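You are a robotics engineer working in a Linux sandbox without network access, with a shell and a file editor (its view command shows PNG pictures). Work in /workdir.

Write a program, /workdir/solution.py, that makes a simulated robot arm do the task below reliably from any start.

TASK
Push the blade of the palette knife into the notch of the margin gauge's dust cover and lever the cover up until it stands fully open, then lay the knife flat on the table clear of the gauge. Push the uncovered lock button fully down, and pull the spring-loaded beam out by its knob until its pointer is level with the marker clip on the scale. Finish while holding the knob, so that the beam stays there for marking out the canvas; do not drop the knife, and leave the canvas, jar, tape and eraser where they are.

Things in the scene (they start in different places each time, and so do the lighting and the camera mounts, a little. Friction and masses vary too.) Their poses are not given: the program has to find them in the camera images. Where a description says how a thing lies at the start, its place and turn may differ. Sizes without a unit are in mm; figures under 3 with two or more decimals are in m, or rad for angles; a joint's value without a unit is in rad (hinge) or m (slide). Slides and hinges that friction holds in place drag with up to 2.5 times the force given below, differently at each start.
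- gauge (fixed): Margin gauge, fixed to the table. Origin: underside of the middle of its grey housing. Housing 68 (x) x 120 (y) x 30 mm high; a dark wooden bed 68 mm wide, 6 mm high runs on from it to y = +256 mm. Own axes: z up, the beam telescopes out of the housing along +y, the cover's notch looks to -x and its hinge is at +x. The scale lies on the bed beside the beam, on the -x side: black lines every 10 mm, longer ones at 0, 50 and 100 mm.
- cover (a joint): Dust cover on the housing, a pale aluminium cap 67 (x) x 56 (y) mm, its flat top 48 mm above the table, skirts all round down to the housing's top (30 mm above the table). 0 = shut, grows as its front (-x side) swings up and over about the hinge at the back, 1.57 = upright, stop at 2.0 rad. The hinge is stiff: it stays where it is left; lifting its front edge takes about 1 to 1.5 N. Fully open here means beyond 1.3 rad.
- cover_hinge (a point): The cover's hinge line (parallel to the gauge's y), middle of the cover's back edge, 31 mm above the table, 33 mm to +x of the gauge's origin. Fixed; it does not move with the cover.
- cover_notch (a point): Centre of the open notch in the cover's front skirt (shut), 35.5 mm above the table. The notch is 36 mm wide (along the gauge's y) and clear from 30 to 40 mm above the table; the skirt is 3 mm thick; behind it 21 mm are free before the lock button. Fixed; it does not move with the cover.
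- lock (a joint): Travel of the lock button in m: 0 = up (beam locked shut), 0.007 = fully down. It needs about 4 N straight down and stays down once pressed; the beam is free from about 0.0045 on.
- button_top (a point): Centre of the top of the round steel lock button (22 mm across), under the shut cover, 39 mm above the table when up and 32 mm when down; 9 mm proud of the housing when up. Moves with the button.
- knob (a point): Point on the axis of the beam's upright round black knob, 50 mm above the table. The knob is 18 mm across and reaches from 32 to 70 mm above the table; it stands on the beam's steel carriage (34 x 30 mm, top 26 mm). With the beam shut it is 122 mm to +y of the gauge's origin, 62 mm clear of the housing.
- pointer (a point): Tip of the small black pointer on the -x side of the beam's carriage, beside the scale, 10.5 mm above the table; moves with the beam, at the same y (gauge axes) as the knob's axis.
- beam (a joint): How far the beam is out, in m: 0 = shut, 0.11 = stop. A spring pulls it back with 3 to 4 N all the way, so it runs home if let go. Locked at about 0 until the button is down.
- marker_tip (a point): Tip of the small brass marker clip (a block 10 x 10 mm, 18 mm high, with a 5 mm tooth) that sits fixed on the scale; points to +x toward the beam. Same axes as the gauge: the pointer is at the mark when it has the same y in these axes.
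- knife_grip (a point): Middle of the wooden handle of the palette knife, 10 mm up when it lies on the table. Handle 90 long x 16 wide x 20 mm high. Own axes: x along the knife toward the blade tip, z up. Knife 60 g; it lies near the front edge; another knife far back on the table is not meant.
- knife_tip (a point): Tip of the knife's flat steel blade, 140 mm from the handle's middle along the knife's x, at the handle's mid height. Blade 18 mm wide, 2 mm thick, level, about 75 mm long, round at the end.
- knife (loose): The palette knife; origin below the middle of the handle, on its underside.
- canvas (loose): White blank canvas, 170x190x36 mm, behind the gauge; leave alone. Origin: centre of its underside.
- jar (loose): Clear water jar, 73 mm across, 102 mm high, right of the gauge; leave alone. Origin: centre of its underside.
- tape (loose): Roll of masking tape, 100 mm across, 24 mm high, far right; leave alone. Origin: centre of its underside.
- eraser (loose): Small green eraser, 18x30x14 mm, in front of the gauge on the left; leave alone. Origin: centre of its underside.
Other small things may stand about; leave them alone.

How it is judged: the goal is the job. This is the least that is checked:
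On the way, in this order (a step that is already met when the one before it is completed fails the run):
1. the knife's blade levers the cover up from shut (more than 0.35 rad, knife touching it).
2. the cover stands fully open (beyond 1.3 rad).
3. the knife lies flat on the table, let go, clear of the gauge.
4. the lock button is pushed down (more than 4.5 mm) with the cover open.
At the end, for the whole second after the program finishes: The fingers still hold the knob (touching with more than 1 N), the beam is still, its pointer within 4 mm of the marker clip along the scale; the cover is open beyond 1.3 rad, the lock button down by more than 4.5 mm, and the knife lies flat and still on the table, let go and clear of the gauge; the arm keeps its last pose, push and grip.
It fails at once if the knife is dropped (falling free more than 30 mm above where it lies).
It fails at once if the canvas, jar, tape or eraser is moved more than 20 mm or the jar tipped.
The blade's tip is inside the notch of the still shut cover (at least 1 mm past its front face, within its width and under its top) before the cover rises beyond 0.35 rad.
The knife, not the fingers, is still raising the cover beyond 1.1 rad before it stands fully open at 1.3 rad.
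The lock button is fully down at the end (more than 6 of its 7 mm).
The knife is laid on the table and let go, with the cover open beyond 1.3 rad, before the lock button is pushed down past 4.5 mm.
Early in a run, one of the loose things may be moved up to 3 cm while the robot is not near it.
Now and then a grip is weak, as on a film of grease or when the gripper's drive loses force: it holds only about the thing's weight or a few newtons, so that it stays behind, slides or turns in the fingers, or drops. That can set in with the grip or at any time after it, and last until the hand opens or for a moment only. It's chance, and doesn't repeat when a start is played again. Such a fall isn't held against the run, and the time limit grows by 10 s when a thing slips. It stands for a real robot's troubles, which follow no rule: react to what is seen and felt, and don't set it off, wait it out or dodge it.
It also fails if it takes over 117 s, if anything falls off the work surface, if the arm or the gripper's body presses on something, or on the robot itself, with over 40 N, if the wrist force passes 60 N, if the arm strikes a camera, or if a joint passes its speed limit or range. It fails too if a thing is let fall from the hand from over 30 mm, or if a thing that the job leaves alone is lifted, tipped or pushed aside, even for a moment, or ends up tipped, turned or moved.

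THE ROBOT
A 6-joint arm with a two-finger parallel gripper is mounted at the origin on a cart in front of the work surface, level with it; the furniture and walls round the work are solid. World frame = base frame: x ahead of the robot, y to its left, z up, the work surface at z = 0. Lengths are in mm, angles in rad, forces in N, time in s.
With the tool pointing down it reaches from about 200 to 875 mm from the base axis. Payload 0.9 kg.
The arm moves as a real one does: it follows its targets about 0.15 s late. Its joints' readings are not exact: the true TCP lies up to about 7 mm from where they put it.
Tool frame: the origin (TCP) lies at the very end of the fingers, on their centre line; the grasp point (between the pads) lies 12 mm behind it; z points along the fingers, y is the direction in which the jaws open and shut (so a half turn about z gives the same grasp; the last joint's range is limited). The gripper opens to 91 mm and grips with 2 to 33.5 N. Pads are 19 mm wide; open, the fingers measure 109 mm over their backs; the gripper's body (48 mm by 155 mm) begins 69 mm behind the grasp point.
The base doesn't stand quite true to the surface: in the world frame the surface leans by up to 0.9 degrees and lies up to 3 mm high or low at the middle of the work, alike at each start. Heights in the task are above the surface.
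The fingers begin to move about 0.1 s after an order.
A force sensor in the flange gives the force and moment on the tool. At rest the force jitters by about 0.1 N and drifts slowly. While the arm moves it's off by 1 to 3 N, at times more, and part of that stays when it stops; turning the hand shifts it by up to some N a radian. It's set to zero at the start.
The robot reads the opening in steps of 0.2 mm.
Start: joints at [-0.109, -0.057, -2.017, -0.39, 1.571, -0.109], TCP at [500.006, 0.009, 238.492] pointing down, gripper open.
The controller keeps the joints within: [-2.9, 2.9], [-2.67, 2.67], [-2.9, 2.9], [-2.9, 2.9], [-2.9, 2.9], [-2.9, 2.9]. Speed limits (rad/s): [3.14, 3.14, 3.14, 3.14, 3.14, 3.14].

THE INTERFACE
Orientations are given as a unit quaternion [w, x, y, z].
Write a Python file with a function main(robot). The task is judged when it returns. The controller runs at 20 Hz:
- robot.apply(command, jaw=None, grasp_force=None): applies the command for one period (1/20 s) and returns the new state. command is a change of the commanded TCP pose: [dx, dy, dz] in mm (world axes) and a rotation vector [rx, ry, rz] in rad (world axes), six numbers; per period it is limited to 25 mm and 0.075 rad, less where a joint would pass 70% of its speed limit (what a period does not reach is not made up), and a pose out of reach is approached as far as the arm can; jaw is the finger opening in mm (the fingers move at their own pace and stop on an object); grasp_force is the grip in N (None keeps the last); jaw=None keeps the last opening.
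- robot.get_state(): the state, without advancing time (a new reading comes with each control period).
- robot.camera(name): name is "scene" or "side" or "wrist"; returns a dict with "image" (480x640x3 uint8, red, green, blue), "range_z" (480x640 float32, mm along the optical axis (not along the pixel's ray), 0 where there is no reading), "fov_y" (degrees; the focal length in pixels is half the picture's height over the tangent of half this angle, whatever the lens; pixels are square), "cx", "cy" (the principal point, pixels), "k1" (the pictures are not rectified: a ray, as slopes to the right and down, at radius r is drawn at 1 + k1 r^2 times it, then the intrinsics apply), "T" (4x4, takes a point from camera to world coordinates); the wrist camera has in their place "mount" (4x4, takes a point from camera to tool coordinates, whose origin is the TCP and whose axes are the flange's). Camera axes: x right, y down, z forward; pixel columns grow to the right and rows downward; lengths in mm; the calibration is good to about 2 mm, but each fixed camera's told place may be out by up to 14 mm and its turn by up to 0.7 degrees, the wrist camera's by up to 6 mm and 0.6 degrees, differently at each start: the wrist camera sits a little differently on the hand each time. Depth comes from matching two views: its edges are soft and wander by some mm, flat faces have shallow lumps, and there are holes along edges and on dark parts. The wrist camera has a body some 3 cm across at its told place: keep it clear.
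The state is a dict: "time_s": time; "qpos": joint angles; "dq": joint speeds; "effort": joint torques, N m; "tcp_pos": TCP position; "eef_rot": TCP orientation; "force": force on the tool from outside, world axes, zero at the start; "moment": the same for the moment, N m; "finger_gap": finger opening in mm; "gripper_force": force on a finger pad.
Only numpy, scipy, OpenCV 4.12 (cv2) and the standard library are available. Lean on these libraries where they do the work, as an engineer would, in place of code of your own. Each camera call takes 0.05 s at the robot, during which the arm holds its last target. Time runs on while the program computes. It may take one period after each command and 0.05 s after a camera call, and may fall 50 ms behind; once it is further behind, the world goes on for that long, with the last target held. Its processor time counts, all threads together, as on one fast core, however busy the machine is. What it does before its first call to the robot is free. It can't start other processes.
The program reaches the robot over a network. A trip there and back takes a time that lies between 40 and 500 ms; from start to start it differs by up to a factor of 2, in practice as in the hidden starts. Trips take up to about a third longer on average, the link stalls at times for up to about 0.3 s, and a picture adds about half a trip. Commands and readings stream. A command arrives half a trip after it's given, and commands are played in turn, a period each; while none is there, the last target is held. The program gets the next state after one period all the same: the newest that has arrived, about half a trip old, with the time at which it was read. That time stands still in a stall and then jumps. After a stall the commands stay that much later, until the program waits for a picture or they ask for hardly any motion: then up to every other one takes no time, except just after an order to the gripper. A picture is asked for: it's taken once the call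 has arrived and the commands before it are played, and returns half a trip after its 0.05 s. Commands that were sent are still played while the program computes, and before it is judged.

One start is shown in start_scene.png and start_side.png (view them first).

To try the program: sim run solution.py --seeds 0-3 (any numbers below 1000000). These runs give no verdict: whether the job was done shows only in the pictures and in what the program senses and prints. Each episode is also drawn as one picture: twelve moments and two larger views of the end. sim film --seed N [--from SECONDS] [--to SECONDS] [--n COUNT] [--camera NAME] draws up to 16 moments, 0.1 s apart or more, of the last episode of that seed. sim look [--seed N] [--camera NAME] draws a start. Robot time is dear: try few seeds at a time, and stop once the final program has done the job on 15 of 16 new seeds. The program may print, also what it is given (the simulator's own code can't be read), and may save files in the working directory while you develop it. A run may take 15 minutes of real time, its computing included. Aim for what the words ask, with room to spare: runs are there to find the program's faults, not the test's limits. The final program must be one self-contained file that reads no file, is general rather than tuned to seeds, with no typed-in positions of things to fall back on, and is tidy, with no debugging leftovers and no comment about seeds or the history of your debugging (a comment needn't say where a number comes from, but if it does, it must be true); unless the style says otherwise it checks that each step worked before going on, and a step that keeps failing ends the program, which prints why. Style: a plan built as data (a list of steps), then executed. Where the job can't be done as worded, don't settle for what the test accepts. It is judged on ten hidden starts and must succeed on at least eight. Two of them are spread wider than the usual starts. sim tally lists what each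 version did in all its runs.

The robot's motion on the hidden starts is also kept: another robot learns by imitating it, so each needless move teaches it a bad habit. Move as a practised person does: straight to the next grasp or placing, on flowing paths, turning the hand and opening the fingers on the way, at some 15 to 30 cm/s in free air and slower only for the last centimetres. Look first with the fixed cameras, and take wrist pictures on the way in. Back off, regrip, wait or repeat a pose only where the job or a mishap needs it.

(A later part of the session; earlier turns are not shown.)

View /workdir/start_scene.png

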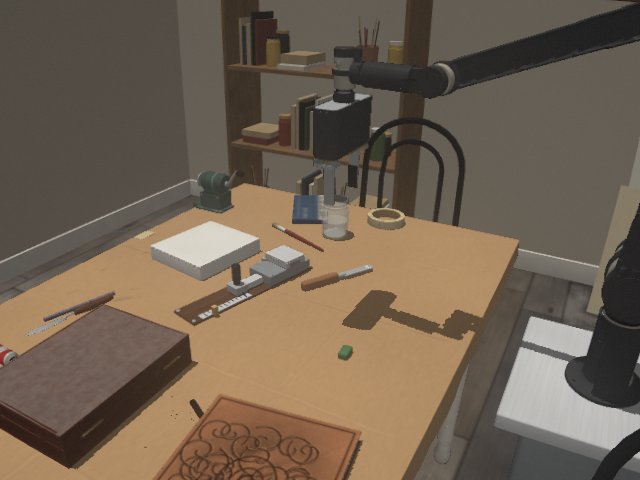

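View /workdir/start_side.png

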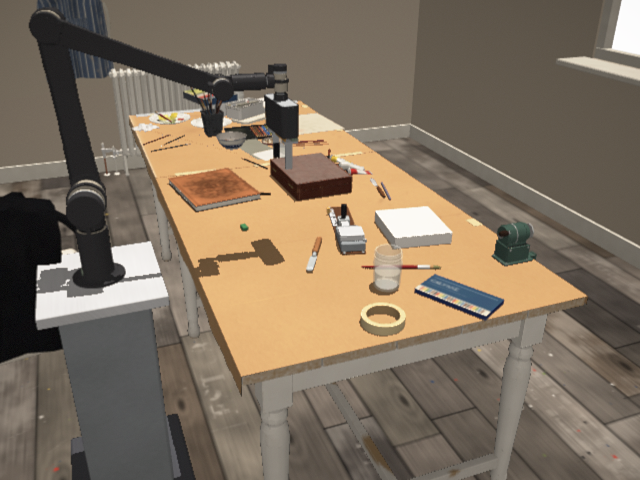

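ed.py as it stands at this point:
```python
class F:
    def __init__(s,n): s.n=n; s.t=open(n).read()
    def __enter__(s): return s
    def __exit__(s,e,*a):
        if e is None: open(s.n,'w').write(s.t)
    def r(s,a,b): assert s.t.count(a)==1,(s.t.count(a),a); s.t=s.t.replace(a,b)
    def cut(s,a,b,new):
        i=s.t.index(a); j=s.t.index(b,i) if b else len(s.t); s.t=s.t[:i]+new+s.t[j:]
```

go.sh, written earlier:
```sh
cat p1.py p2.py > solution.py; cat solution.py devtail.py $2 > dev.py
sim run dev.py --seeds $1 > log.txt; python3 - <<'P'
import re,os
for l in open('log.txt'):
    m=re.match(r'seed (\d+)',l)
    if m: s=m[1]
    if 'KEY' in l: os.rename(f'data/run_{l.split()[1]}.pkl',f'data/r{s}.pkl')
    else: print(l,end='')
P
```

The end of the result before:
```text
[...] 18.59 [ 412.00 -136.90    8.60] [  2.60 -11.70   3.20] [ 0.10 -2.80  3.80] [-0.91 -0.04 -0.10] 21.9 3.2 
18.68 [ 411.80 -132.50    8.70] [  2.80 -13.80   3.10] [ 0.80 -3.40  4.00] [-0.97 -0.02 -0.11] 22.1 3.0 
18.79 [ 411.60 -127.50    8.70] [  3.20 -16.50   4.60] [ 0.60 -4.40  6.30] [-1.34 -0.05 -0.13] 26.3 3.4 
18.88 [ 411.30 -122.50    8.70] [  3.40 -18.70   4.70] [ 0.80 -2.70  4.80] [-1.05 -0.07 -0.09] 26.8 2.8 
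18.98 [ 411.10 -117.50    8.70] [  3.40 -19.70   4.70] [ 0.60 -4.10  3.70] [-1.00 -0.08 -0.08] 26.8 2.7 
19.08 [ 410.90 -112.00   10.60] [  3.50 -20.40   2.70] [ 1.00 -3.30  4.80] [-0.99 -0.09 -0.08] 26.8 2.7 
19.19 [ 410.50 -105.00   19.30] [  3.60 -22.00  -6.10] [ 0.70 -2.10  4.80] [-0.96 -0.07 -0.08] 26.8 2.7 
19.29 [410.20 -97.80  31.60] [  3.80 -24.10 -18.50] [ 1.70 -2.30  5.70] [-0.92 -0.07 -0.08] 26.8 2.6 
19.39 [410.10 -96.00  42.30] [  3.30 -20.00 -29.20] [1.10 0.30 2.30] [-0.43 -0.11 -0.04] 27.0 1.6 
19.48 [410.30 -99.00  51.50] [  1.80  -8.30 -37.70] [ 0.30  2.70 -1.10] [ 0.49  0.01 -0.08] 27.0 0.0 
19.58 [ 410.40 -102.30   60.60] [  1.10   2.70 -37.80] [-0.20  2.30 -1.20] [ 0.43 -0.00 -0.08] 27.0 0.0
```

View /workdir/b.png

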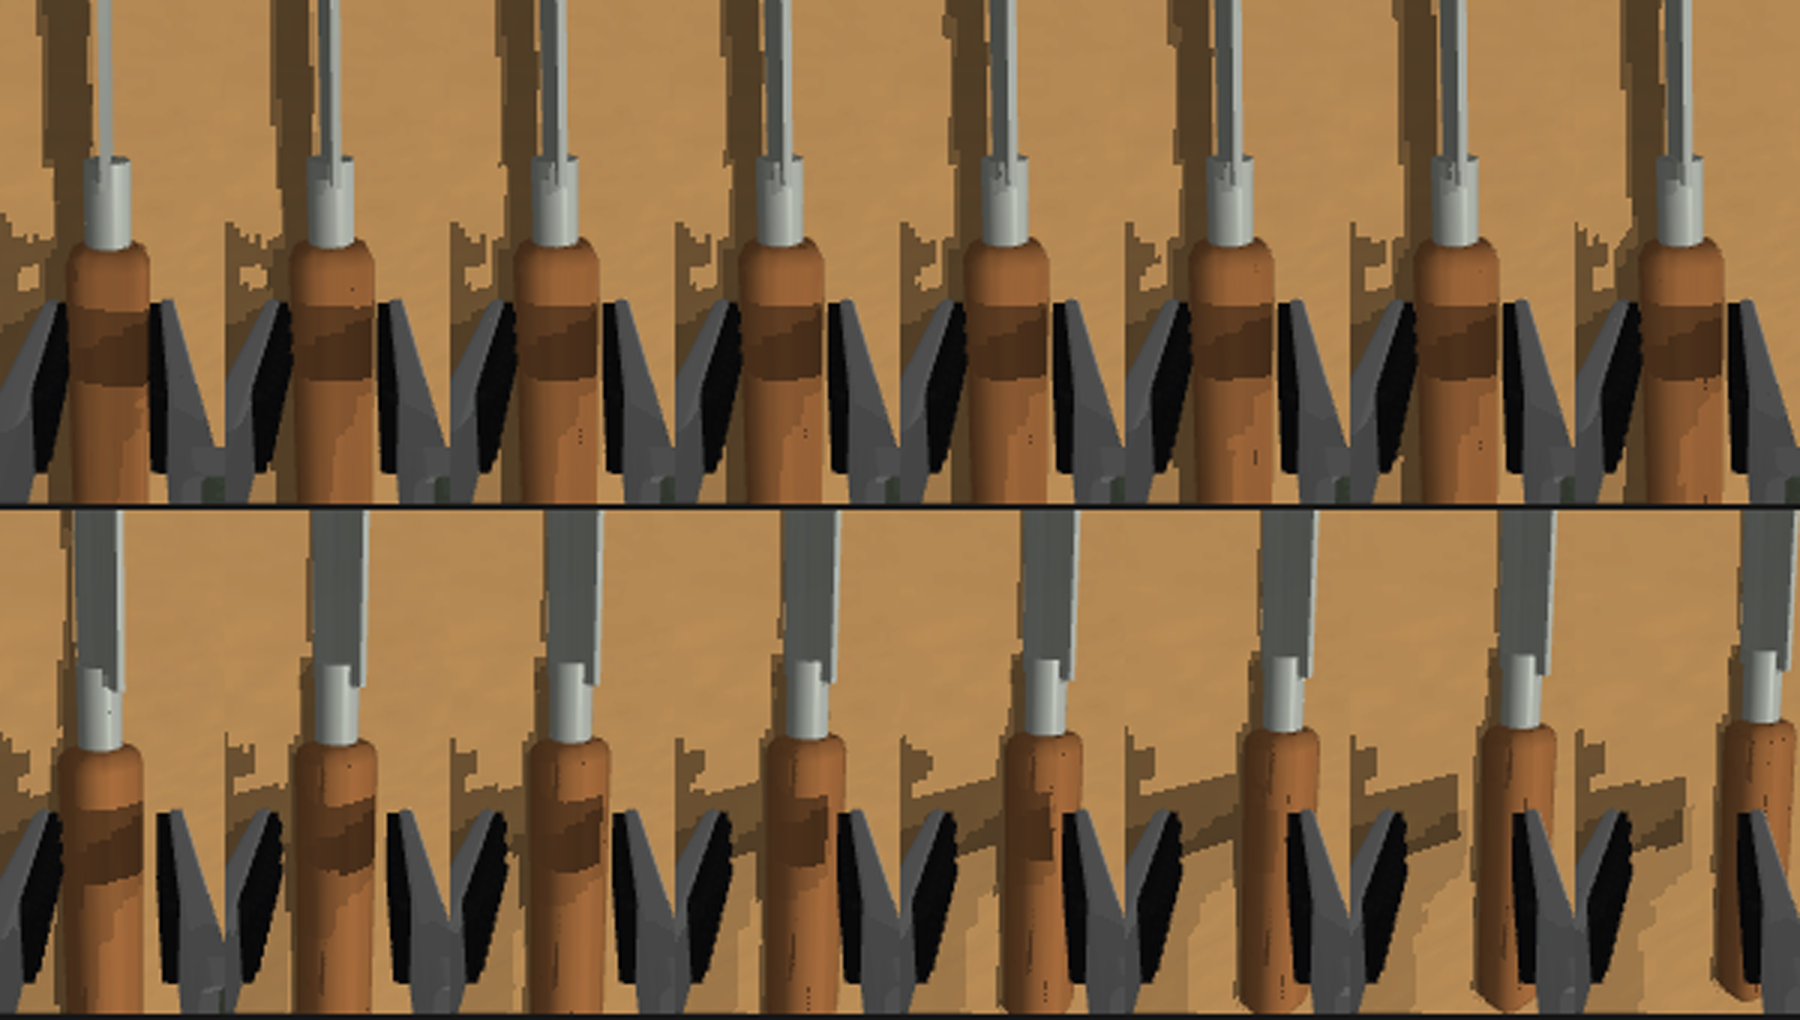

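```bash
cd /workdir; python3 - <<'E'
from ed import F
with F('p1.py') as f:
    f.r("FINGERTIP_THICKNESS = 5.0","FINGERTIP_THICKNESS = 5.5")
with F('p2.py') as f:
    f.r("lift=4.5","lift=7.5")
    f.r("HANDLE_HEIGHT + 7","HANDLE_HEIGHT + 5")
    f.r("((10, 0, 25), (16, 1.5, 25), (42, 1.5, 50), (60, 30, 150))","((12, 0, 25), (42, 1, 45), (60, 30, 150))")
    f.r("down + 3.5 * push","down + 5.5 * push"); f.r("down + 14 * push","down + 16 * push")
E
bash go.sh 13,1 h_side.py | grep -E 'seed.*ran|peaks|^ *\[|FLAT$|giving'
```

```text
seed 13: ran (25.13 s, 1.73 s of it while the program computed)
  peaks (forces smoothed over 0.04 s; joint_speed as a share of its limit): {'wrist_N': 8.83, 'joint_speed': 0.57}
    [0.0 calibrate wrist camera ] [0.3 survey ] [1.2 approach knife ] [3.4 grasp knife (32.0, 0.44, 0, False, 2.8)] bring knife: harness dropped it
    [11.8 find knife ] [12.8 approach knife ] [14.1 grasp knife (20, 0.0, 0, False, 7.5)] [15.9 tip knife flat ] [20.0 approach knife ] [21.2 grasp knife (32.0, 0.44, 0, False, 2.8)] Traceback (most recent call last):
    RuntimeError: FLAT
seed 1: ran (27.11 s, 1.62 s of it while the program computed)
  peaks (forces smoothed over 0.04 s; joint_speed as a share of its limit): {'wrist_N': 14.61, 'joint_speed': 0.58}
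    [0.0 calibrate wrist camera ] [0.3 survey ] [1.5 approach knife ] [4.4 grasp knife (32.0, 0.44, 0, False, 2.8)] bring knife: harness dropped it
    [13.4 find knife ] [14.5 approach knife ] [16.0 grasp knife (20, 0.0, 0, False, 7.5)] [17.9 tip knife flat ] [22.0 approach knife ] [23.2 grasp knife (32.0, 0.44, 0, False, 2.8)] Traceback (most recent call last):
    RuntimeError: FLAT
```

```bash
cd /workdir; cat p1.py
```

```bash
cd /workdir; sed -n '/^# -* steps/,$p' p2.py; awk 'length>120{print FILENAME":"FNR}' p1.py p2.py
```

```bash
cd /workdir; bash go.sh 100-105 | grep -v drawn | sed 's/\[0.0 calib.*survey \]//'
```

```text
"""Open the margin gauge's cover with the palette knife, unlock the beam and pull it to the mark.

Lengths are in mm, angles in rad, forces in N. A hand pose is [x, y, z, yaw, pitch, roll]: the TCP,
the heading of the hand's camera side, how far the fingers lean from straight down toward that
heading, and the hand's roll about it. The job is the list PLAN at the end of this file.
"""
import itertools
from contextlib import suppress
from dataclasses import dataclass
from typing import Callable

import cv2
import numpy as np
from scipy import ndimage
from scipy.optimize import least_squares
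from scipy.spatial import cKDTree
from scipy.spatial.distance import cdist
from scipy.spatial.transform import Rotation

cv2.setNumThreads(1)

# The gauge, in its own axes.
COVER_Y = -14.0
COVER_FRONT_X = -34.0
COVER_PLATE = 16.0      # middle of the cover's top plate above the hinge
NOTCH_Z = 35.0
HOUSING_TOP = 30.0
HINGE = np.array([33.0, COVER_Y, 31.0])
BUTTON_DOWN = np.array([1.0, COVER_Y, 32.0])
BUTTON_TRAVEL = 7.0
KNOB_Y = 122.0
KNOB_WIDTH = 18.0
MARKER_X = -35.0
MARKER_TOP = 24.0
BEAM_TRAVEL = 110.0

# The knife, in its own axes.
HANDLE_END = 45.0
HANDLE_WIDTH = 16.0
HANDLE_HEIGHT = 20.0
KNIFE_TIP = np.array([140.0, 0.0, 10.0])

# The robot.
PERIOD = 0.05
PAD_HALF_WIDTH = 9.5
PAD_LENGTH = 43.0
FINGERTIP_THICKNESS = 5.5
SHOULDER = np.array([0.0, 0.0, 207.0])
ARM_LINK = 398.0        # upper arm and forearm, near enough alike
WRIST_OFFSET = 54.5     # sideways, from the forearm to the wrist link
WRIST_LINK = 154.0
WRIST_RADIUS = 38.0
HAND_LENGTH = 218.8     # from the wrist link to the TCP
LAST_JOINT_LIMIT = 2.82
FREE_SPEED = 260.0
TURN_SPEED = 1.35
JOINT_SPEED = 1.8

# How the job is done.
LEAN = 0.44             # pitch at which the wrist camera sees both the blade and what lies ahead
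GRIP_ALONG = 32.0       # a grip near the blade keeps the cover's leverage on it small
KNIFE_GRIP_FORCE = 33.5
KNOB_GRIP_FORCE = 16.0
JAW_READY = 40.0
LOOK_HEIGHT = 115.0
COVER_GOAL = 1.72
COVER_OPEN = 1.42
COVER_SLACK = 0.17      # the tip goes under a raised cover this far short of touching it
PRESS_FORCE = 13.0
PULL_GIVE = 2.5         # how far the arm yields to the beam's spring
TIPPING_ROLL = 0.8      # roll at which a knife that fell on its side is stood on its edge
MAX_SETBACKS = 3
KNOB_GRIP = np.array([5.0, 0.0, 42.0])      # the TCP's x and z in gauge axes while it holds the knob


class StepFailed(Exception):
    """A step's check showed that it did not work."""


def require(condition, reason):
    if not condition:
        raise StepFailed(reason)


# ---------------------------------------------------------------- geometry

def wrap(angle):
    return (angle + np.pi) % (2 * np.pi) - np.pi


def frame(position, yaw=0.0, pitch=0.0, roll=0.0):
    """4x4 frame with its x axis heading to `yaw` and raised by `pitch`."""
    matrix = np.eye(4)
    matrix[:3, :3] = Rotation.from_euler("ZYX", [yaw, -pitch, roll]).as_matrix()
    matrix[:3, 3] = position
    return matrix


def hand_frame(pose):
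    """Frame at the TCP with x toward the camera side and z up the fingers."""
    return frame(pose[:3], *pose[3:])


TOOL_TO_HAND = np.diag([1.0, -1.0, -1.0, 1.0])


def to_world(matrix, points):
    return np.asarray(points) @ matrix[:3, :3].T + matrix[:3, 3]


def to_local(matrix, points):
    return (np.asarray(points) - matrix[:3, 3]) @ matrix[:3, :3]


def heading(matrix):
    return np.arctan2(-matrix[0, 1], matrix[1, 1])


def elevation(matrix):
    return np.arctan2(matrix[2, 0], matrix[2, 2])


def base_joint(hand):
    x, y, _ = to_world(hand, [0, 0, HAND_LENGTH])
    return np.arctan2(y, x) - np.arcsin(min(1.0, WRIST_OFFSET / np.hypot(x, y)))


class Posture:
    """How the arm stands for a given hand frame."""

    def __init__(self, hand):
        self.hand = hand
        base = base_joint(hand)
        outward, axis = np.array([[np.cos(base), np.sin(base), 0], [-np.sin(base), np.cos(base), 0]])

        def in_plane(angle):
            return outward * np.cos(angle) + [0, 0, np.sin(angle)]

        link_angle = np.arctan2(-outward @ hand[:3, 2], hand[2, 2])
        self.top = to_world(hand, [0, 0, HAND_LENGTH])
        self.corner = self.top - WRIST_LINK * in_plane(link_angle)
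        self.wrist = self.corner - WRIST_OFFSET * axis
        self.radius, height = self.wrist @ outward, self.wrist[2] - SHOULDER[2]
        self.span = np.hypot(self.radius, height)
        bearing, bend = np.arctan2(height, self.radius), np.arccos(min(1.0, self.span / (2 * ARM_LINK)))
        self.elbow = SHOULDER + ARM_LINK * in_plane(bearing + bend)
        x, y, z = axis @ hand[:3, :3]
        self.joints = np.array([base, np.pi / 2 - bearing - bend, -2 * bend, bearing - bend - link_angle,
                                np.arccos(z), np.arctan2(-x, y)])

    def wrist_link(self):
        """Points along the link that runs from the end of the forearm to the top of the hand."""
        return np.vstack([np.linspace(self.wrist, self.corner, 4), np.linspace(self.corner, self.top, 8)])

    def possible(self):
        """Whether the arm keeps within its joint limits and clear of itself."""
        if abs(self.joints[5]) > LAST_JOINT_LIMIT or self.radius < 112 or self.span > 2 * ARM_LINK - 25:
            return False
        return cdist(np.linspace(self.wrist, self.elbow, 20), to_world(self.hand, BODY_POINTS[::5])).min() > 50


def pose_of(hand):
    """Pose of a hand frame, without roll and with the yaw wound the way that the last joint can follow."""
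    base = base_joint(hand)
    return np.r_[hand[:3, 3], base + wrap(heading(hand) - base), elevation(hand), 0]


def shifted(pose, shift):
    return pose + np.r_[shift, 0, 0, 0]


def raised(pose, rise):
    return shifted(pose, [0, 0, rise])


def box_points(xs, ys, zs, spacing=8.0):
    """Points spread over the faces of a box."""
    axes = [np.linspace(lo, hi, int((hi - lo) / spacing) + 2) for lo, hi in (xs, ys, zs)]
    grid = np.stack(np.meshgrid(*axes, indexing="ij"), -1)
    on_face = np.ones(grid.shape[:3], bool)
    on_face[1:-1, 1:-1, 1:-1] = False
    return grid[on_face]


FINGER_POINTS = box_points((-10, 10), (-JAW_READY / 2 - 7, JAW_READY / 2 + 7), (0, 75), 5.0)
BODY_POINTS = np.vstack([box_points((-24, 24), (-78, 78), (78, 160)),
                         box_points((50, 90), (-30, 10), (130, 170))])
KNIFE_POINTS = box_points((-HANDLE_END, KNIFE_TIP[0]), (-8, 8), (9, 11))


# ---------------------------------------------------------------- motion

class Arm:
    """Streams smooth paths to the robot and keeps track of the commanded pose."""

    def __init__(self, robot):
        self.robot = robot
        self.grip_force = KNIFE_GRIP_FORCE
        self._read_at_rest()

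    def _read_at_rest(self):
        """Take the standing arm's pose as the commanded one, so that no offset builds up."""
        self.state = self.robot.get_state()
        self.target = self.hand
        self.pose = pose_of(self.target)

    @property
    def hand(self):
        """The hand frame as last read."""
        tool = np.eye(4)
        tool[:3, :3] = Rotation.from_quat(self.state["eef_rot"], scalar_first=True).as_matrix()
        tool[:3, 3] = self.state["tcp_pos"]
        return tool @ TOOL_TO_HAND

    @property
    def force(self):
        return np.array(self.state["force"])

    @property
    def gap(self):
        return self.state["finger_gap"]

    @property
    def firm(self):
        return self.state["gripper_force"] > self.grip_force / 2

    @property
    def holding(self):
        return self.gap > 1.2 and self.state["gripper_force"] > 0.2

    def pose_above(self, height):
        """The commanded pose, raised to at least `height`."""
        return raised(self.pose, max(0.0, height - self.pose[2]))

    def command(self, pose, jaw=None):
        target = hand_frame(pose)
        turn = Rotation.from_matrix(target[:3, :3] @ self.target[:3, :3].T)
        change = np.r_[pose[:3] - self.pose[:3], turn.as_rotvec()]
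        self.state = self.robot.apply(change, jaw=jaw, grasp_force=None if jaw is None else self.grip_force)
        self.pose, self.target = np.array(pose), target

    def hold(self, seconds, until=lambda: False):
        for _ in range(round(seconds / PERIOD)):
            self.command(self.pose)
            if until():
                return True
        return False

    def follow(self, legs, jaw=None, jaw_leg=0, blend=0.45, force_limit=20.0, stop=lambda: False):
        """Flow through `legs` of (pose, speed), rounding the corners over `blend` seconds.

        The fingers are sent to `jaw` as leg number `jaw_leg` begins. Returns False if the move
        was cut short, by `stop` or because the force changed by more than `force_limit`.
        """
        poses, knots, leg_starts = [self.pose], [0.0], []
        for goal, speed in legs:
            leg_starts.append(knots[-1])
            length, turn = np.linalg.norm((goal - poses[-1]).reshape(2, 3), axis=1)
            duration = max(length / speed, turn / TURN_SPEED, 1e-6)
            pieces = np.linspace(poses[-1], goal, int(max(length / 30, turn / 0.2)) + 2)
            swings = np.abs(np.diff([Posture(hand_frame(pose)).joints for pose in pieces], axis=0)).max(axis=1)
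            knots.extend(knots[-1] + np.cumsum(np.maximum(duration / len(swings), swings / JOINT_SPEED)))
            poses.extend(pieces[1:])
        window = np.hanning(round(blend / PERIOD) + 2)[1:-1]
        times = PERIOD * np.arange(2 - len(window), knots[-1] / PERIOD + len(window))
        path = np.column_stack([np.convolve(np.interp(times, knots, axis), window / window.sum(), "valid")
                                for axis in np.transpose(poses)])
        jaw_period = int((leg_starts[jaw_leg] + blend / 2) / PERIOD) if jaw_leg else 0
        rest = self.force
        for period, pose in enumerate(path):
            self.command(pose, jaw if period == jaw_period else None)
            if stop() or np.linalg.norm(self.force - rest) > force_limit:
                return False
        return True

    def grip(self, force):
        """Close the fingers until they stop, on a thing or on each other."""
        gaps = {}

        def stopped():
            gaps[self.state["time_s"]] = self.gap
            recent = list(gaps.values())[-4:]
            return self.firm or (max(recent) < JAW_READY - 8 and np.ptp(recent) < 0.3)

        self.grip_force = force
        self.command(self.pose, jaw=0.0)
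        self.hold(2.0, until=stopped)

    def release(self, jaw=JAW_READY):
        self.command(self.pose, jaw)
        self.hold(0.2)

    def picture(self, name):
        shot = self.robot.camera(name)
        self._read_at_rest()
        return shot


# ---------------------------------------------------------------- seeing

def camera_points(shot):
    """The depth picture as points in camera axes; holes lie at the origin."""
    depth = shot["range_z"]
    rows, columns = depth.shape
    focal = rows / 2 / np.tan(np.radians(shot["fov_y"]) / 2)
    intrinsics = np.array([[focal, 0, shot["cx"]], [0, focal, shot["cy"]], [0, 0, 1]])
    pixels = np.stack(np.meshgrid(np.arange(columns), np.arange(rows)), -1).astype(np.float32)
    rays = cv2.undistortPoints(pixels.reshape(-1, 1, 2), intrinsics, np.array([shot["k1"], 0, 0, 0]))
    return np.dstack([rays.reshape(rows, columns, 2) * depth[..., None], depth])


def cluster_at(values, percentile, width=1.5):
    """Middle of the values that lie close to the given percentile."""
    require(len(values) >= 30, "too few depth readings where they were expected")
    seed = np.percentile(values, percentile, method="nearest")
    return np.median(values[np.abs(values - seed) < width])


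def calibrate_mount(shot, gap):
    """The wrist camera's frame in the hand, shifted so that the open fingers are seen in place."""
    mount = TOOL_TO_HAND @ shot["mount"]
    x, y, z = to_world(mount, camera_points(shot)[shot["range_z"] > 0]).T
    pads = (z > 12) & (z < 32) & (np.abs(x) < 25)
    front = cluster_at(x[pads], 90)
    inner = (x < front - 3) & (x > front - 12)
    middle = (cluster_at(y[pads & inner & (y < 0)], 50) + cluster_at(y[pads & inner & (y > 0)], 50)) / 2
    ledge = inner & (np.abs(np.abs(y - middle) - gap / 2 - 1) < 0.8) & (np.abs(z - PAD_LENGTH) < 12)
    mount[:3, 3] -= [front - PAD_HALF_WIDTH, middle, cluster_at(z[ledge], 80) - PAD_LENGTH]
    return mount


class Grid:
    """Square cells over a rectangle of the table."""

    def __init__(self, low, high, cell):
        self.low, self.high, self.cell = np.array(low, float), np.array(high, float), cell
        self.shape = tuple(np.ceil((self.high - self.low) / cell).astype(int))

    def contains(self, points):
        return np.all((points[..., :2] >= self.low) & (points[..., :2] < self.high), axis=-1)

    def index(self, points):
        cells = np.clip(((points[..., :2] - self.low) / self.cell).astype(int), 0, np.array(self.shape) - 1)
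        return cells[..., 0], cells[..., 1]

    def centres(self, cells):
        return self.low + (np.asarray(cells) + 0.5) * self.cell

    def _binned(self, relief):
        relief = relief[self.contains(relief)]
        return np.ravel_multi_index(self.index(relief), self.shape), relief[:, 2]

    def top_heights(self, relief):
        """Greatest height in each cell, NaN where nothing was seen."""
        heights = np.full(self.shape, np.nan)
        np.fmax.at(heights.ravel(), *self._binned(relief))
        return heights

    def mean_heights(self, relief):
        """Mean height in each cell, NaN where nothing was seen."""
        cells, heights = self._binned(relief)
        total, count = (np.bincount(cells, weights, np.prod(self.shape)) for weights in (heights, None))
        return (total / np.where(count > 0, count, np.nan)).reshape(self.shape)


WORKSPACE = Grid((150, -640), (930, 560), 4.0)


class View:
    """A depth picture without the hand: `points` in the world, `relief` with heights over the table."""

    def __init__(self, shot, camera, arm):
        depth = shot["range_z"]
        points = to_world(camera, camera_points(shot).reshape(-1, 3))
        x, y, z = to_local(arm.hand, points).T
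        fingers = (np.abs(x) < 14) & (np.abs(np.abs(y) - arm.gap / 2 - 7) < 8) & (z > -3)
        body = (np.abs(x) < 45) & (np.abs(y) < 100) & (z > 60)
        hand = cv2.dilate((fingers | body).reshape(depth.shape).astype(np.uint8), np.ones((7, 7)))
        near = cv2.erode(np.where(depth > 0, depth, np.float32(1e6)), np.ones((3, 3)))
        smeared = cv2.dilate(depth, np.ones((3, 3))) - near > 0.03 * depth
        sound = ((depth > 0) & ~smeared & (hand == 0)).astype(np.uint8)
        keep = (cv2.filterSpeckles(sound, 0, 12, 0)[0].ravel() > 0) & WORKSPACE.contains(points)
        keep &= (points[:, 2] > -40) & (points[:, 2] < 260)
        self.hand = arm.hand
        self.points = points[keep]
        self.saturation = cv2.cvtColor(shot["image"], cv2.COLOR_RGB2HSV)[..., 1].ravel()[keep]
        self.plane = self._fit_table(self.points[::11])
        self.relief = self.points.copy()
        self.relief[:, 2] -= self.table_z(self.points)

    @staticmethod
    def _fit_table(points):
        points = points[np.abs(points[:, 2]) < 35]
        design = np.c_[points[:, :2], np.ones(len(points))]
        plane = np.array([0, 0, cluster_at(points[:, 2], 35)])
        for tolerance in (8, 5, 3, 2, 2, 2):
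            on_table = np.abs(points[:, 2] - design @ plane) < tolerance
            plane = np.linalg.lstsq(design[on_table], points[on_table, 2], rcond=None)[0]
        return plane

    def table_z(self, points):
        return points[..., :2] @ self.plane[:2] + self.plane[2]

    def on_table(self, flat):
        """World frame of a thing that was found at frame `flat` in the relief."""
        tilt = np.eye(4)
        tilt[:3, :3] = Rotation.from_rotvec([self.plane[1], -self.plane[0], 0]).as_matrix()
        placed = tilt @ flat
        placed[:3, 3] = flat[:3, 3] + [0, 0, self.table_z(flat[:3, 3])]
        return placed


class Shape:
    """A thing as seen from above: blocks (x0, x1, y0, y1, height) in a border of bare table.

    A block of height NaN marks a part that moves and is left out of the comparison.
    """

    def __init__(self, blocks, border, ceiling):
        corners = np.array(blocks)[:, :4]
        self.low = corners[:, [0, 2]].min(0) - border
        self.high = corners[:, [1, 3]].max(0) + border
        self.ceiling = ceiling
        raster = np.zeros((self.high - self.low).astype(int))
        for x0, x1, y0, y1, height in blocks:
            (i0, j0), (i1, j1) = (np.array([[x0, y0], [x1, y1]]) - self.low).astype(int)
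            raster[i0:i1, j0:j1] = height
        self.known = np.isfinite(raster).astype(float)
        nearest = ndimage.distance_transform_edt(self.known == 0, return_distances=False, return_indices=True)
        self.raster = ndimage.gaussian_filter(raster[tuple(nearest)], 1.5)

    def sample(self, local):
        """Height at points in the thing's axes, and whether each point takes part."""
        cells = (local[:, :2] - self.low - 0.5).T
        return (ndimage.map_coordinates(self.raster, cells, order=1, mode="nearest"),
                ndimage.map_coordinates(self.known, cells, order=0))

    def search(self, relief, grid, yaws):
        """Best match over a grid and headings: its frame and its misfit (0 perfect, 1 bare table)."""
        middle = np.r_[(self.low + self.high) / 2, 0]
        half = int(np.linalg.norm(self.high - self.low) / 2 / grid.cell) + 1
        heights = np.pad(grid.mean_heights(relief), half, constant_values=np.nan)
        weights = np.where(np.isfinite(heights), 1.0, 0.75).astype(np.float32)
        heights = np.clip(np.nan_to_num(heights), 0, self.ceiling).astype(np.float32)
        size = 2 * half + 1
        offsets = np.c_[(np.indices((size, size)).reshape(2, -1).T - half) * grid.cell, np.zeros(size * size)]
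        best = (None, np.inf)
        for yaw in yaws:
            turn = frame([0, 0, 0], yaw)
            model, mask = (np.minimum(a, self.ceiling).reshape(size, size).astype(np.float32)
                           for a in self.sample(to_local(turn, offsets) + middle))
            model *= mask
            cost = sum(cv2.matchTemplate(image, template, cv2.TM_CCORR) for image, template in
                       ((heights ** 2, mask), (heights, -2 * model), (weights, model ** 2))) / np.sum(model ** 2)
            cell = np.unravel_index(np.argmin(cost), cost.shape)
            if cost[cell] < best[1]:
                best = (frame(np.r_[grid.centres(cell), 0] - to_world(turn, middle), yaw), cost[cell])
        return best

    def refine(self, relief, guess, propped=False):
        """Least-squares fit from a guess: its frame and its mean height error.

        With `propped`, the thing may also be raised and pitched.
        """
        flat = frame([*guess[:2, 3], 0], heading(guess))
        local = to_local(flat, relief)
        relief = relief[np.all((local[:, :2] > self.low) & (local[:, :2] < self.high), axis=1)]
        relief = relief[::len(relief) // 6000 + 1]
        relief = relief[self.sample(to_local(flat, relief))[1] > 0]
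        if len(relief) < 100:
            return guess, np.inf

        def errors(values):
            points = to_local(frame([*values[:2], 0], values[2]), relief)
            model = self.sample(points)[0]
            if propped:
                model += np.clip(model / 10, 0, 1) * (values[3] + values[4] * points[:, 0])
            return model - relief[:, 2]

        count = 5 if propped else 3
        start = np.r_[guess[:2, 3], heading(guess), guess[2, 3], np.tan(elevation(guess))]
        fit = least_squares(errors, start[:count], loss="soft_l1", f_scale=2.0,
                            x_scale=[1, 1, 0.01, 1, 0.01][:count], ftol=1e-4, max_nfev=30)
        x, y, yaw, rise, slope = np.r_[fit.x, 0, 0][:5]
        return frame([x, y, rise], yaw, np.arctan(slope)), np.minimum(np.abs(fit.fun), 10).mean()


BED = (-34, 34, -70, 256, 6)
GAUGE_FIXED = [BED, (-34, 34, -60, 60, HOUSING_TOP)]
GAUGE_BEAM = [(-12, 12, 60, 107, 20), (-17, 17, 107, 137, 26), (-8, 8, 114, 130, 70)]
GAUGE_SHUT = Shape(GAUGE_FIXED + GAUGE_BEAM + [(-34, 33, -42, 14, 48)], border=16, ceiling=52)
GAUGE_OPENED = Shape(GAUGE_FIXED + GAUGE_BEAM + [(-40, 50, -50, 22, np.nan)], border=14, ceiling=52)
GAUGE_PULLED = Shape(GAUGE_FIXED + [(-20, 20, 60, 248, np.nan), (-40, 50, -50, 22, np.nan)], border=14, ceiling=52)
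KNIFE = Shape([(-45, 45, -8, 8, 19), (45, 65, -6, 6, 15), (65, 135, -9, 9, 11), (135, 139, -6, 6, 11)],
              border=12, ceiling=26)
KNIFE_ON_SIDE = Shape([(-45, 45, -10, 10, 15), (45, 65, -6, 6, 13), (65, 139, -3, 3, np.nan)], border=11, ceiling=26)
PROPPED_HANDLES = {slope: Shape([(x, x + 10, -8, 8, 19 + slope * (x + 50)) for x in range(-45, 45, 10)]
                                + [(45, 60, -10, 10, np.nan)], border=12, ceiling=55) for slope in (0.12, 0.26)}
ALL_HEADINGS = np.arange(-np.pi, np.pi, np.pi / 30)


def gauge_clearance(gauge, points):
    """How far each point lies from the gauge's outline, seen from above."""
    spots = to_local(gauge, points)[:, :2]
    return np.linalg.norm(spots - np.clip(spots, BED[0:4:2], BED[1:4:2]), axis=1)


def around(place, radius, cell):
    return Grid(place[:2] - radius, place[:2] + radius, cell)


def search_knife(relief, grid, fallen):
    """The knife's frame in a relief and its misfit; a `fallen` knife may lie on its side or propped up."""
    matches = [KNIFE.search(relief, grid, ALL_HEADINGS)]
    if fallen and matches[0][1] > 0.3:
        for slope, shape in PROPPED_HANDLES.items():
            flat, misfit = shape.search(relief, grid, ALL_HEADINGS)
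            matches.append((flat @ frame([0, 0, HANDLE_END * slope], pitch=np.arctan(slope)), misfit + 0.1))
    return min(matches, key=lambda match: match[1])


def fit_knife(relief, guess, fallen):
    """The knife's frame in a wrist view's relief, near a guess, and whether it lies on its side."""
    fits = [shape.refine(relief, guess, propped=True) for shape in (KNIFE, KNIFE_ON_SIDE)[:1 + fallen]]
    on_side = fits[-1][1] < fits[0][1]
    knife, error = fits[int(on_side)]
    require(error < 2.5 and knife[2, 3] > -5, "the wrist camera does not find the knife")
    return knife, on_side


def find_gauge(view, shape, guess):
    """The gauge's frame from a wrist view, near a guess; its height is taken from the housing's top."""
    relief = view.relief[view.relief[:, 2] < 75]
    flat, error = shape.refine(relief, shape.refine(relief, guess)[0])
    require(error < 2.8, f"the wrist camera does not find the gauge (fit {error:.1f} mm)")
    gauge = view.on_table(flat)
    x, y, z = to_local(gauge, view.points[::3]).T
    housing = z[(np.abs(x) < 28) & (y > 22) & (y < 55) & (np.abs(z - HOUSING_TOP) < 4)]
    return gauge @ frame([0, 0, np.median(housing) - HOUSING_TOP]) if len(housing) > 50 else gauge


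def cover_angle(view, gauge):
    """How far the cover stands open, from the points of its top plate to either side of the blade."""
    x, y, z = (to_local(gauge, view.points) - HINGE).T
    radius = np.hypot(x, z)
    plate = (np.abs(np.abs(y) - 18) < 5) & (radius > 30) & (radius < 70) & (z > 11)
    return cluster_at(np.arctan2(z[plate], -x[plate]) - np.arcsin(COVER_PLATE / radius[plate]), 60, width=0.06)


def knife_in_hand(view, expected):
    """The held knife's frame in the hand, or None if its blade is not seen ahead of the fingers."""
    aloft = view.relief[:, 2] > np.clip(view.hand[2, 3] - 25, 18, 52)
    points = to_local(view.hand, view.points[aloft])
    steel = view.saturation[aloft] < 90
    reach = np.hypot(points[:, 0], points[:, 2])
    in_line = np.abs(points[:, 1]) < 7
    tip_reach = np.linalg.norm(to_world(expected, KNIFE_TIP))
    blade = points[in_line & (reach > tip_reach - 65) & (reach < tip_reach - 22)]
    if len(blade) < 150:
        return None
    dx, dz, x0, z0 = cv2.fitLine(blade[:, ::2].astype(np.float32), cv2.DIST_HUBER, 0, 0.01, 0.01).ravel()
    outward = np.sign(dx * x0 + dz * z0)
    face = frame([x0, 0, z0], pitch=np.arctan2(dz * outward, dx * outward))
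    local = to_local(face, points[in_line & ~steel & (reach < 90)])
    handle = local[np.abs(local[:, 2] - 7) < 4, 0]
    middle = np.percentile(handle, 99) - HANDLE_END if len(handle) > 100 else to_local(face, expected[:3, 3])[0]
    return face @ frame([middle, 0, -KNIFE_TIP[2] - 1])


def marker_y(view, gauge):
    """Where the marker clip sits along the gauge, from the middle of its top."""
    x, y, z = to_local(gauge, view.points).T
    top = (np.abs(x - MARKER_X) < 6) & (np.abs(z - MARKER_TOP) < 3)
    top &= (y > KNOB_Y) & (y < KNOB_Y + BEAM_TRAVEL + 8)
    top &= np.abs(y - cluster_at(y[top], 50)) < 10
    return np.percentile(y[top], [4, 96]).mean()


def button_rise(view, gauge):
    """How far the button stands above its lowest position."""
    x, y, z = (to_local(gauge, view.points) - BUTTON_DOWN).T
    housing = (np.abs(x) < 20) & (y > 16) & (y < 40)
    proud = cluster_at(z[np.hypot(x, y) < 8], 50) - cluster_at(z[housing], 50)
    return proud - (BUTTON_DOWN[2] - HOUSING_TOP)
```

```text
# ---------------------------------------------------------------- steps

def travel(job, legs, **options):
    require(job.arm.follow(legs, **options), "the hand ran into something")


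def carry(job, legs, **options):
    """Move with the knife, stopping if it slips or runs into something."""
    done = job.arm.follow(legs, stop=job.grip_changed, **options)
    require(not job.grip_changed(), "the knife slipped in the fingers")
    require(done, "the knife ran into something")


def calibrate(job):
    shot = job.arm.picture("wrist")
    job.mount = calibrate_mount(shot, job.arm.gap)


def spot_knife(job, relief):
    relief = relief[np.linalg.norm(relief[:, :2], axis=1) < 860]
    knife, misfit = search_knife(relief, Grid(WORKSPACE.low, WORKSPACE.high, 5), job.knife_handled)
    require(misfit < 0.7, "the fixed cameras do not see the knife")
    job.knife = knife


def survey(job):
    """Find the gauge and the knife with the fixed cameras, lining the two up on the gauge."""
    sightings = []
    for name in ("scene", "side"):
        relief = job.fixed_relief(name)
        gauge, misfit = GAUGE_SHUT.search(relief, Grid(WORKSPACE.low, WORKSPACE.high, 8), np.arange(-1.2, 1.21, 0.1))
        sightings.append((misfit, name, relief, GAUGE_SHUT.refine(relief, gauge)[0]))
    misfit, _, _, best = min(sightings)
    require(misfit < 0.5, "the fixed cameras do not see the gauge")
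    _, names, reliefs, gauges = zip(*(s for s in sightings if np.linalg.norm((s[3] - best)[:3, 3]) < 70))
    job.gauge = frame(np.mean(gauges, axis=0)[:3, 3], np.mean([heading(gauge) for gauge in gauges]))
    job.shifts = {name: (job.gauge - gauge)[:3, 3] for name, gauge in zip(names, gauges)}
    relief = np.vstack([part + job.shifts[name] for name, part in zip(names, reliefs)])
    spot_knife(job, relief[gauge_clearance(job.gauge, relief) > 6])
    job.terrain = Terrain(relief, job.knife)


def find_lost_knife(job):
    """Search the fixed cameras' pictures for the knife, wherever the table was bare before."""
    job.arm.hold(0.1)
    relief = np.vstack([job.fixed_relief(name) + shift for name, shift in job.shifts.items()])
    bare = (job.terrain.room()[WORKSPACE.index(relief)] > 8) & (gauge_clearance(job.gauge, relief) > 8)
    spot_knife(job, relief[bare & (relief[:, 2] < 65)])


def approach_knife(job):
    """Go above the handle, already turned for the grasp, and measure the knife from there."""
    for _ in range(3):
        lookout = pose_of(choose_grasp(job).lookout(job.knife))
        travel(job, [(job.arm.pose_above(70), 220), (lookout, FREE_SPEED)], jaw=JAW_READY)
        view = job.look()
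        relief = view.relief[gauge_clearance(job.gauge, view.relief) > 5]
        middle = to_world(job.knife, KNIFE_POINTS.mean(0))
        knife, misfit = search_knife(relief, around(middle, 150, 3), job.knife_handled)
        require(misfit < 0.65, "the wrist camera does not see the knife")
        knife, job.knife_on_side = fit_knife(relief, knife, job.knife_handled)
        job.terrain.update(view.relief, knife)
        job.knife = view.on_table(knife)
        if np.linalg.norm(to_world(job.knife, KNIFE_POINTS.mean(0)) - middle) < 60:
            return
    raise StepFailed("the knife is not where it was seen")


def grasp_knife(job):
    arm = job.arm
    job.grasp = choose_grasp(job)
    pose = pose_of(job.grasp.hand(job.knife))
    entry = np.clip(job.terrain.tallest(100)[WORKSPACE.index(pose)], 45, 90)
    travel(job, [(raised(pose, entry), FREE_SPEED), (raised(pose, 12), 200), (pose, 60)], blend=0.35)
    arm.grip(KNIFE_GRIP_FORCE)
    job.knife, job.knife_handled = None, True
    require(HANDLE_WIDTH - 2.5 < arm.gap < HANDLE_HEIGHT + 6, "the fingers missed the handle")
    require(arm.firm, "the grip on the handle is weak")
    job.knife_on_side = arm.gap > (HANDLE_WIDTH + HANDLE_HEIGHT) / 2
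    job.held, job.held_gap = np.linalg.inv(job.grasp.on_knife), arm.gap


def check_held_knife(job, tolerance):
    """Take a wrist picture and make sure that the knife still sits in the fingers as it did."""
    pitch = elevation(job.held)
    job.look()
    require(job.arm.firm and not job.grip_changed(), "the grip on the knife has given way")
    job.measure_held_knife()
    require(abs(elevation(job.held) - pitch) < tolerance, "the knife turned in the fingers")


def bring_knife(job):
    """Carry the knife to above and before the cover, and measure blade and cover in one picture."""
    ahead = 130 * max(0.0, LEAN - job.grasp.lean)      # a more upright camera must come closer to see the cover
    carry(job, carrying_route(job, job.with_tip_at([COVER_FRONT_X - 20 + ahead, COVER_Y, LOOK_HEIGHT])))
    check_held_knife(job, 0.15)
    job.locate_gauge()
    job.terrain.update(job.view.relief, job.view.hand @ job.held)
    if job.gauge_shape is not GAUGE_SHUT:
        try:
            job.cover = min(cover_angle(job.view, job.gauge), 1.1)
        except StepFailed:      # a cover that is out of the picture is already raised this far
            job.cover = 0.9


def blade_entry(job):
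    """Where the tip takes hold, in gauge axes: in the notch, or under the cover's edge if that is raised."""
    if job.cover > COVER_SLACK:
        return tip_under_cover(job.cover - COVER_SLACK)
    return np.array([COVER_FRONT_X + 14, COVER_Y, NOTCH_Z])


def aim_blade(job):
    """Lower the tip to just before the notch and take its height afresh, since the joints have play."""
    before = blade_entry(job) - [25 + 15 * job.cover, 0, 0]
    table_z = job.view.table_z(job.gauge[:3, 3])
    carry(job, [(job.with_tip_at(before + [-9, 0, 6]), 200), (job.with_tip_at(before), 50)], blend=0.3)
    check_held_knife(job, 0.05)
    job.gauge[2, 3] += job.view.table_z(job.gauge[:3, 3]) - table_z


def insert_blade(job):
    job.gauge_shape = GAUGE_OPENED
    inside = job.with_tip_at(blade_entry(job))
    level = 0.85 * job.arm.pose + 0.15 * inside
    level[2] = inside[2]
    carry(job, [(level, 30), (inside, 45)], blend=0.2, force_limit=10)


def lever_cover(job):
    """Swing the blade's tip up and over about the hinge."""
    swing = np.linspace(max(0.0, job.cover - COVER_SLACK), COVER_GOAL, 16)
    carry(job, [(job.with_tip_at(tip_under_cover(angle)), np.interp(angle, [0, 0.6], [35, 80])) for angle in swing],
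          blend=0.25, force_limit=16)
    job.cover = cover_angle(job.look(), job.gauge)
    require(not job.cover_to_open(), f"the cover stands at only {job.cover:.2f} rad")
    require(not job.grip_changed(), "the knife slipped in the fingers")
    job.measure_held_knife()
    job.locate_gauge()
    job.terrain.update(job.view.relief, job.view.hand @ job.held)


def lay_knife(job):
    """Lay the knife on bare table and let go. What the hand cannot level of it, the table does."""
    arm = job.arm
    level = elevation(np.linalg.inv(job.held))
    lean = np.clip(level, -0.7, 0.7)
    knife = choose_resting_place(job, lean)
    place = (knife @ np.linalg.inv(job.held))[:3, 3]
    place[2] = max(place[2] - 1.5, job.view.table_z(place) + PAD_HALF_WIDTH * abs(np.sin(lean)))
    pose = pose_of(frame(place, heading(knife) - heading(job.held), lean))
    slant = (lean - level) * np.cos(heading(job.held))
    first_touch = knife[:3, :3] @ [-np.sign(slant) * 90 * (1 - np.cos(slant)), 0, 90 * abs(np.sin(slant)) + 10]
    touchdown = shifted(pose, first_touch)
    carry(job, carrying_route(job, raised(touchdown, 25)) + [(touchdown, 180), (pose, 45)], blend=0.35)
    arm.hold(0.1)
    arm.release()
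    job.held = None
    view = job.look()
    knife, job.knife_on_side = fit_knife(view.relief, knife, fallen=True)
    job.knife = view.on_table(knife)
    require(job.knife_at_rest(), "the knife does not lie flat and clear of the gauge")


def tip_knife_flat(job):
    """Stand a knife that fell on its side on the handle's edge, slacken the grip and nudge it over."""
    arm = job.arm
    knife = choose_resting_place(job, lean=0.0)
    upright = pose_of(knife @ job.grasp.on_knife)
    rise = (HANDLE_HEIGHT / 2 + FINGERTIP_THICKNESS) * np.sin(TIPPING_ROLL) - job.grasp.lift
    options = [np.r_[raised(upright, rise)[:5], roll] for roll in (TIPPING_ROLL, -TIPPING_ROLL)]
    obstacles = job.terrain.obstacles()

    def room(pose):
        posture = Posture(hand_frame(pose))
        return posture.possible() * min(obstacles.query(to_world(posture.hand, BODY_POINTS))[0].min(),
                                        obstacles.query(posture.wrist_link())[0].min() - WRIST_RADIUS)

    pose = max(options, key=room)
    require(room(pose) > 10, "there is no room to tip the knife over")
    carry(job, carrying_route(job, raised(upright, 45)) + [(raised(pose, 15), 150), (pose, 40)], blend=0.35)
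    arm.hold(0.1)
    arm.release(HANDLE_HEIGHT + 2)
    job.held = None
    sideways = -np.sign(pose[5]) * hand_frame(upright)[:3, 1]
    nudge = [(raised(shifted(pose, across * sideways), up), speed)
             for across, up, speed in ((12, 0, 25), (42, 1, 45), (60, 30, 150))]
    travel(job, nudge + [(raised(shifted(upright, 40 * sideways), 90), 200)],
           jaw=HANDLE_HEIGHT + 5, jaw_leg=1, blend=0.25)
    job.knife = knife


def press_button(job):
    """Push straight down with the shut fingertips until the button's stop is felt."""
    arm = job.arm
    down = job.at_gauge(BUTTON_DOWN, lean=0.0)
    travel(job, [(arm.pose_above(70), 220), (job.at_gauge(BUTTON_DOWN + [-12, 0, 38], lean=0.0), FREE_SPEED),
                 (raised(down, BUTTON_TRAVEL + 5), 140)], jaw=0.0, jaw_leg=1, blend=0.4)
    rest = arm.force[2]

    def pressed():
        return arm.force[2] - rest > job.press_force

    # Under load the wrist yields outward, so the target leans toward the base to keep the push upright.
    push = np.r_[-0.5 * down[:2] / np.linalg.norm(down[:2]), -1, 0, 0, 0]
    if arm.follow([(down + 5.5 * push, 32), (down + 16 * push, 4.5)], blend=0.15, force_limit=32, stop=pressed):
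        arm.hold(0.5, until=pressed)
    require(pressed(), "the button's stop was not felt")
    job.press_force += 4        # should it take another push


def approach_knob(job):
    """Go above and before the knob, and read the marker's place from there."""
    travel(job, [(job.arm.pose_above(80), 220), (job.at_gauge([-58, KNOB_Y - 8, LOOK_HEIGHT + 10]), FREE_SPEED)],
           jaw=JAW_READY, jaw_leg=1, force_limit=50)
    job.look()
    job.locate_gauge()
    job.mark = marker_y(job.view, job.gauge)


def check_button(job):
    rise = button_rise(job.view, job.gauge)
    require(rise < 0.8, f"the button is {rise:.1f} mm short of its stop")


def grasp_knob(job):
    """Take the knob with a finger on each side along the beam, so that the spring cannot pull it free."""
    arm = job.arm
    grip = KNOB_GRIP + [0, KNOB_Y, 0]
    travel(job, [(job.at_gauge(grip + [-18, 0, 38]), 220), (job.at_gauge(grip), 130)], blend=0.35)
    arm.grip(KNOB_GRIP_FORCE)
    job.held_gap = arm.gap
    require(abs(arm.gap - KNOB_WIDTH) < 3, "the fingers missed the knob")


def pull_beam(job):
    """Pull until the knob, which is level with the pointer, is seen level with the marker."""
    arm = job.arm
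    outward = job.gauge[:3, 1]
    short = job.mark - KNOB_Y + PULL_GIVE
    for _ in range(4):
        done = arm.follow([(shifted(arm.pose, short * outward), 100)], force_limit=40,
                          stop=lambda: job.grip_changed() or -arm.force @ outward > 22)
        job.look()
        require(arm.firm and not job.grip_changed(), "the knob slipped in the fingers")
        require(done, "the beam does not slide")
        job.gauge = find_gauge(job.view, GAUGE_PULLED, job.gauge)
        with suppress(StepFailed):      # the hand may hide the marker; its earlier reading then stands
            job.mark = marker_y(job.view, job.gauge)
        short = job.mark - to_local(job.gauge, arm.pose[:3])[1]
        if abs(short) < 1.8:
            print(f"holding the beam with the pointer {abs(short):.1f} mm from the marker")
            return
    raise StepFailed(f"the pointer stays {abs(short):.1f} mm from the marker")


# ---------------------------------------------------------------- recovery

def free_hand(job):
    """After a mishap, put down whatever is still held and raise the open hand."""
    arm = job.arm
    job.knife = None
    arm.hold(0.3)
    for _ in range(MAX_SETBACKS):
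        if job.held is None or not arm.holding:
            break
        job.held_gap = arm.gap
        try:
            carry(job, carrying_route(job), force_limit=45)
            job.look()
            if not job.grasp.reverse:
                job.measure_held_knife()
            lay_knife(job)
        except StepFailed as failure:
            print(f"putting the knife down: {failure}")
            arm.hold(0.3)
    require(job.held is None or not arm.holding, "the knife cannot be put down")
    job.held = None
    if arm.gap < JAW_READY - 10:
        arm.release()
    arm.follow([(arm.pose_above(LOOK_HEIGHT + 15), 220)], force_limit=50)


def return_beam(job):
    """Ease the beam home and open the fingers, ready for a fresh grip."""
    job.arm.follow([(job.at_gauge(KNOB_GRIP + [0, KNOB_Y + 1, 0]), 100)], force_limit=40)
    job.arm.release()
    job.arm.hold(1.0, until=lambda: abs(job.arm.gap - JAW_READY) < 2)


# ---------------------------------------------------------------- the plan

@dataclass(frozen=True)
class Step:
    name: str
    action: Callable                        # does the step; raises StepFailed if it did not work
    retry_from: str                         # step to go back to after a failure
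    recover: Callable = None                # what to do before going back
    when: Callable = lambda job: True       # the step is skipped unless this holds
    then: str = None                        # step that follows, if not the next in the list


PLAN = [
    Step("calibrate wrist camera", calibrate, "calibrate wrist camera"),
    Step("survey", survey, "survey"),
    Step("find knife", find_lost_knife, "find knife", when=lambda job: job.knife is None),
    Step("approach knife", approach_knife, "find knife", free_hand),
    Step("grasp knife", grasp_knife, "find knife", free_hand, when=Job.knife_wanted),
    Step("tip knife flat", tip_knife_flat, "find knife", free_hand, when=Job.tipping_wanted, then="approach knife"),
    Step("move knife into the open", lay_knife, "find knife", free_hand, when=Job.regrip_wanted, then="approach knife"),
    Step("bring knife", bring_knife, "find knife", free_hand, when=Job.cover_to_open),
    Step("aim blade", aim_blade, "find knife", free_hand, when=Job.cover_to_open),
    Step("insert blade", insert_blade, "find knife", free_hand, when=Job.cover_to_open),
    Step("lever cover", lever_cover, "find knife", free_hand, when=Job.cover_to_open),
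    Step("lay knife", lay_knife, "find knife", free_hand, when=Job.knife_wanted),
    Step("press button", press_button, "press button", free_hand),
    Step("approach knob", approach_knob, "approach knob"),
    Step("check button", check_button, "press button"),
    Step("grasp knob", grasp_knob, "approach knob", free_hand),
    Step("pull beam", pull_beam, "grasp knob", return_beam),
]


def execute(plan, job):
    """Run the steps in turn, going back as each one says when it fails, MAX_SETBACKS times at most."""
    position = {step.name: index for index, step in enumerate(plan)}
    setbacks = dict.fromkeys(position, 0)
    index = 0
    while index < len(plan):
        step = plan[index]
        index += 1
        if not step.when(job):
            continue
        try:
            step.action(job)
        except StepFailed as failure:
            print(f"{step.name}: {failure}")
            setbacks[step.name] += 1
            require(setbacks[step.name] <= MAX_SETBACKS, f"'{step.name}' keeps failing: {failure}")
            if step.recover:
                step.recover(job)
            index = position[step.retry_from]
        else:
            if step.then:
                setbacks[step.name] += 1
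                require(setbacks[step.name] <= MAX_SETBACKS, f"'{step.name}' does not help")
                index = position[step.then]


def main(robot):
    try:
        execute(PLAN, Job(robot))
    except StepFailed as failure:
        print(f"giving up: {failure}")
```

```text
seed 100: ran (27.71 s, 1.51 s of it while the program computed)
  peaks (forces smoothed over 0.04 s; joint_speed as a share of its limit): {'wrist_N': 29.71, 'joint_speed': 0.54}
  printed:
     [1.3 approach knife ] [4.7 grasp knife (32.0, 0.44, 0, False, 2.8)] [6.6 bring knife [32.6  7.5] -0.437] [9.7 aim blade ] [11.2 insert blade ] [12.1 lever cover cover 1.70 pitch -0.436] [14.6 lay knife ] [17.3 press button ] [19.9 approach knob ] [21.7 check button 0.02 cover 1.70] [21.7 grasp knob ] holding the beam with the pointer 0.4 mm from the marker
    [23.4 pull beam mark 192.5>194.9] 
seed 101: ran (25.49 s, 1.57 s of it while the program computed)
  peaks (forces smoothed over 0.04 s; joint_speed as a share of its limit): {'wrist_N': 27.71, 'joint_speed': 0.53}
  printed:
     [1.2 approach knife ] [3.3 grasp knife (32.0, 0.44, 0, False, 2.8)] [5.3 bring knife [34.3  8.1] -0.442] [7.3 aim blade ] [8.8 insert blade ] [9.6 lever cover cover 1.70 pitch -0.443] [11.9 lay knife ] [15.0 press button ] [17.7 approach knob ] [19.5 check button 0.05 cover 1.68] [19.5 grasp knob ] holding the beam with the pointer 0.5 mm from the marker
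    [21.1 pull beam mark 202.8>205.3] 
seed 102: ran (26.9 s, 1.61 s of it while the program computed)
  peaks (forces smoothed over 0.04 s; joint_speed as a share of its limit): {'wrist_N': 32.54, 'joint_speed': 0.48}
  printed:
     [1.4 approach knife ] [3.7 grasp knife (32.0, 0.44, 0, False, 2.8)] [5.7 bring knife [34.9  7.4] -0.442] [8.5 aim blade ] [10.1 insert blade ] [11.0 lever cover cover 1.70 pitch -0.443] [13.5 lay knife ] [16.4 press button ] [19.0 approach knob ] [20.8 check button -0.09 cover 1.67] [20.8 grasp knob ] holding the beam with the pointer 0.4 mm from the marker
    [22.5 pull beam mark 188.0>188.0] 
seed 103: ran (24.24 s, 1.58 s of it while the program computed)
  peaks (forces smoothed over 0.04 s; joint_speed as a share of its limit): {'wrist_N': 32.28, 'joint_speed': 0.38}
  printed:
     [1.1 approach knife ] [3.2 grasp knife (32.0, 0.2, 0, False, 2.8)] [5.1 bring knife [34.1  5.5] -0.202] [7.8 aim blade ] [9.3 insert blade ] [10.1 lever cover cover 1.68 pitch -0.200] [12.4 lay knife ] [15.2 press button ] [17.8 approach knob ] [19.6 check button 0.07 cover 1.67] [19.6 grasp knob ] holding the beam with the pointer 1.4 mm from the marker
    [21.2 pull beam mark 175.2>176.2] 
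seed 104: ran (26.27 s, 1.61 s of it while the program computed)
  peaks (forces smoothed over 0.04 s; joint_speed as a share of its limit): {'wrist_N': 23.31, 'joint_speed': 0.5}
  printed:
     [1.0 approach knife ] [4.1 grasp knife (32.0, 0.44, 0, False, 2.8)] [6.0 bring knife [33.4  7.5] -0.440] [8.8 aim blade ] [10.2 insert blade ] [11.1 lever cover cover 1.69 pitch -0.440] [13.4 lay knife ] [15.9 press button ] [18.6 approach knob ] [20.3 check button -0.11 cover 1.68] [20.3 grasp knob ] holding the beam with the pointer 0.6 mm from the marker
    [22.0 pull beam mark 197.7>200.4] 
seed 105: ran (26.88 s, 1.57 s of it while the program computed)
  peaks (forces smoothed over 0.04 s; joint_speed as a share of its limit): {'wrist_N': 22.07, 'joint_speed': 0.56}
  printed:
     [1.3 approach knife ] [4.2 grasp knife (32.0, 0.44, -0.26, False, 2.8)] [6.1 bring knife [29.7  8. ] -0.429] [8.8 aim blade ] [10.4 insert blade ] [11.1 lever cover cover 1.70 pitch -0.432] [13.7 lay knife ] [16.4 press button ] [19.2 approach knob ] [21.0 check button -0.12 cover 1.69] [21.0 grasp knob ] holding the beam with the pointer 0.0 mm from the marker
    [22.7 pull beam mark 178.6>180.6] 
6 run
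```

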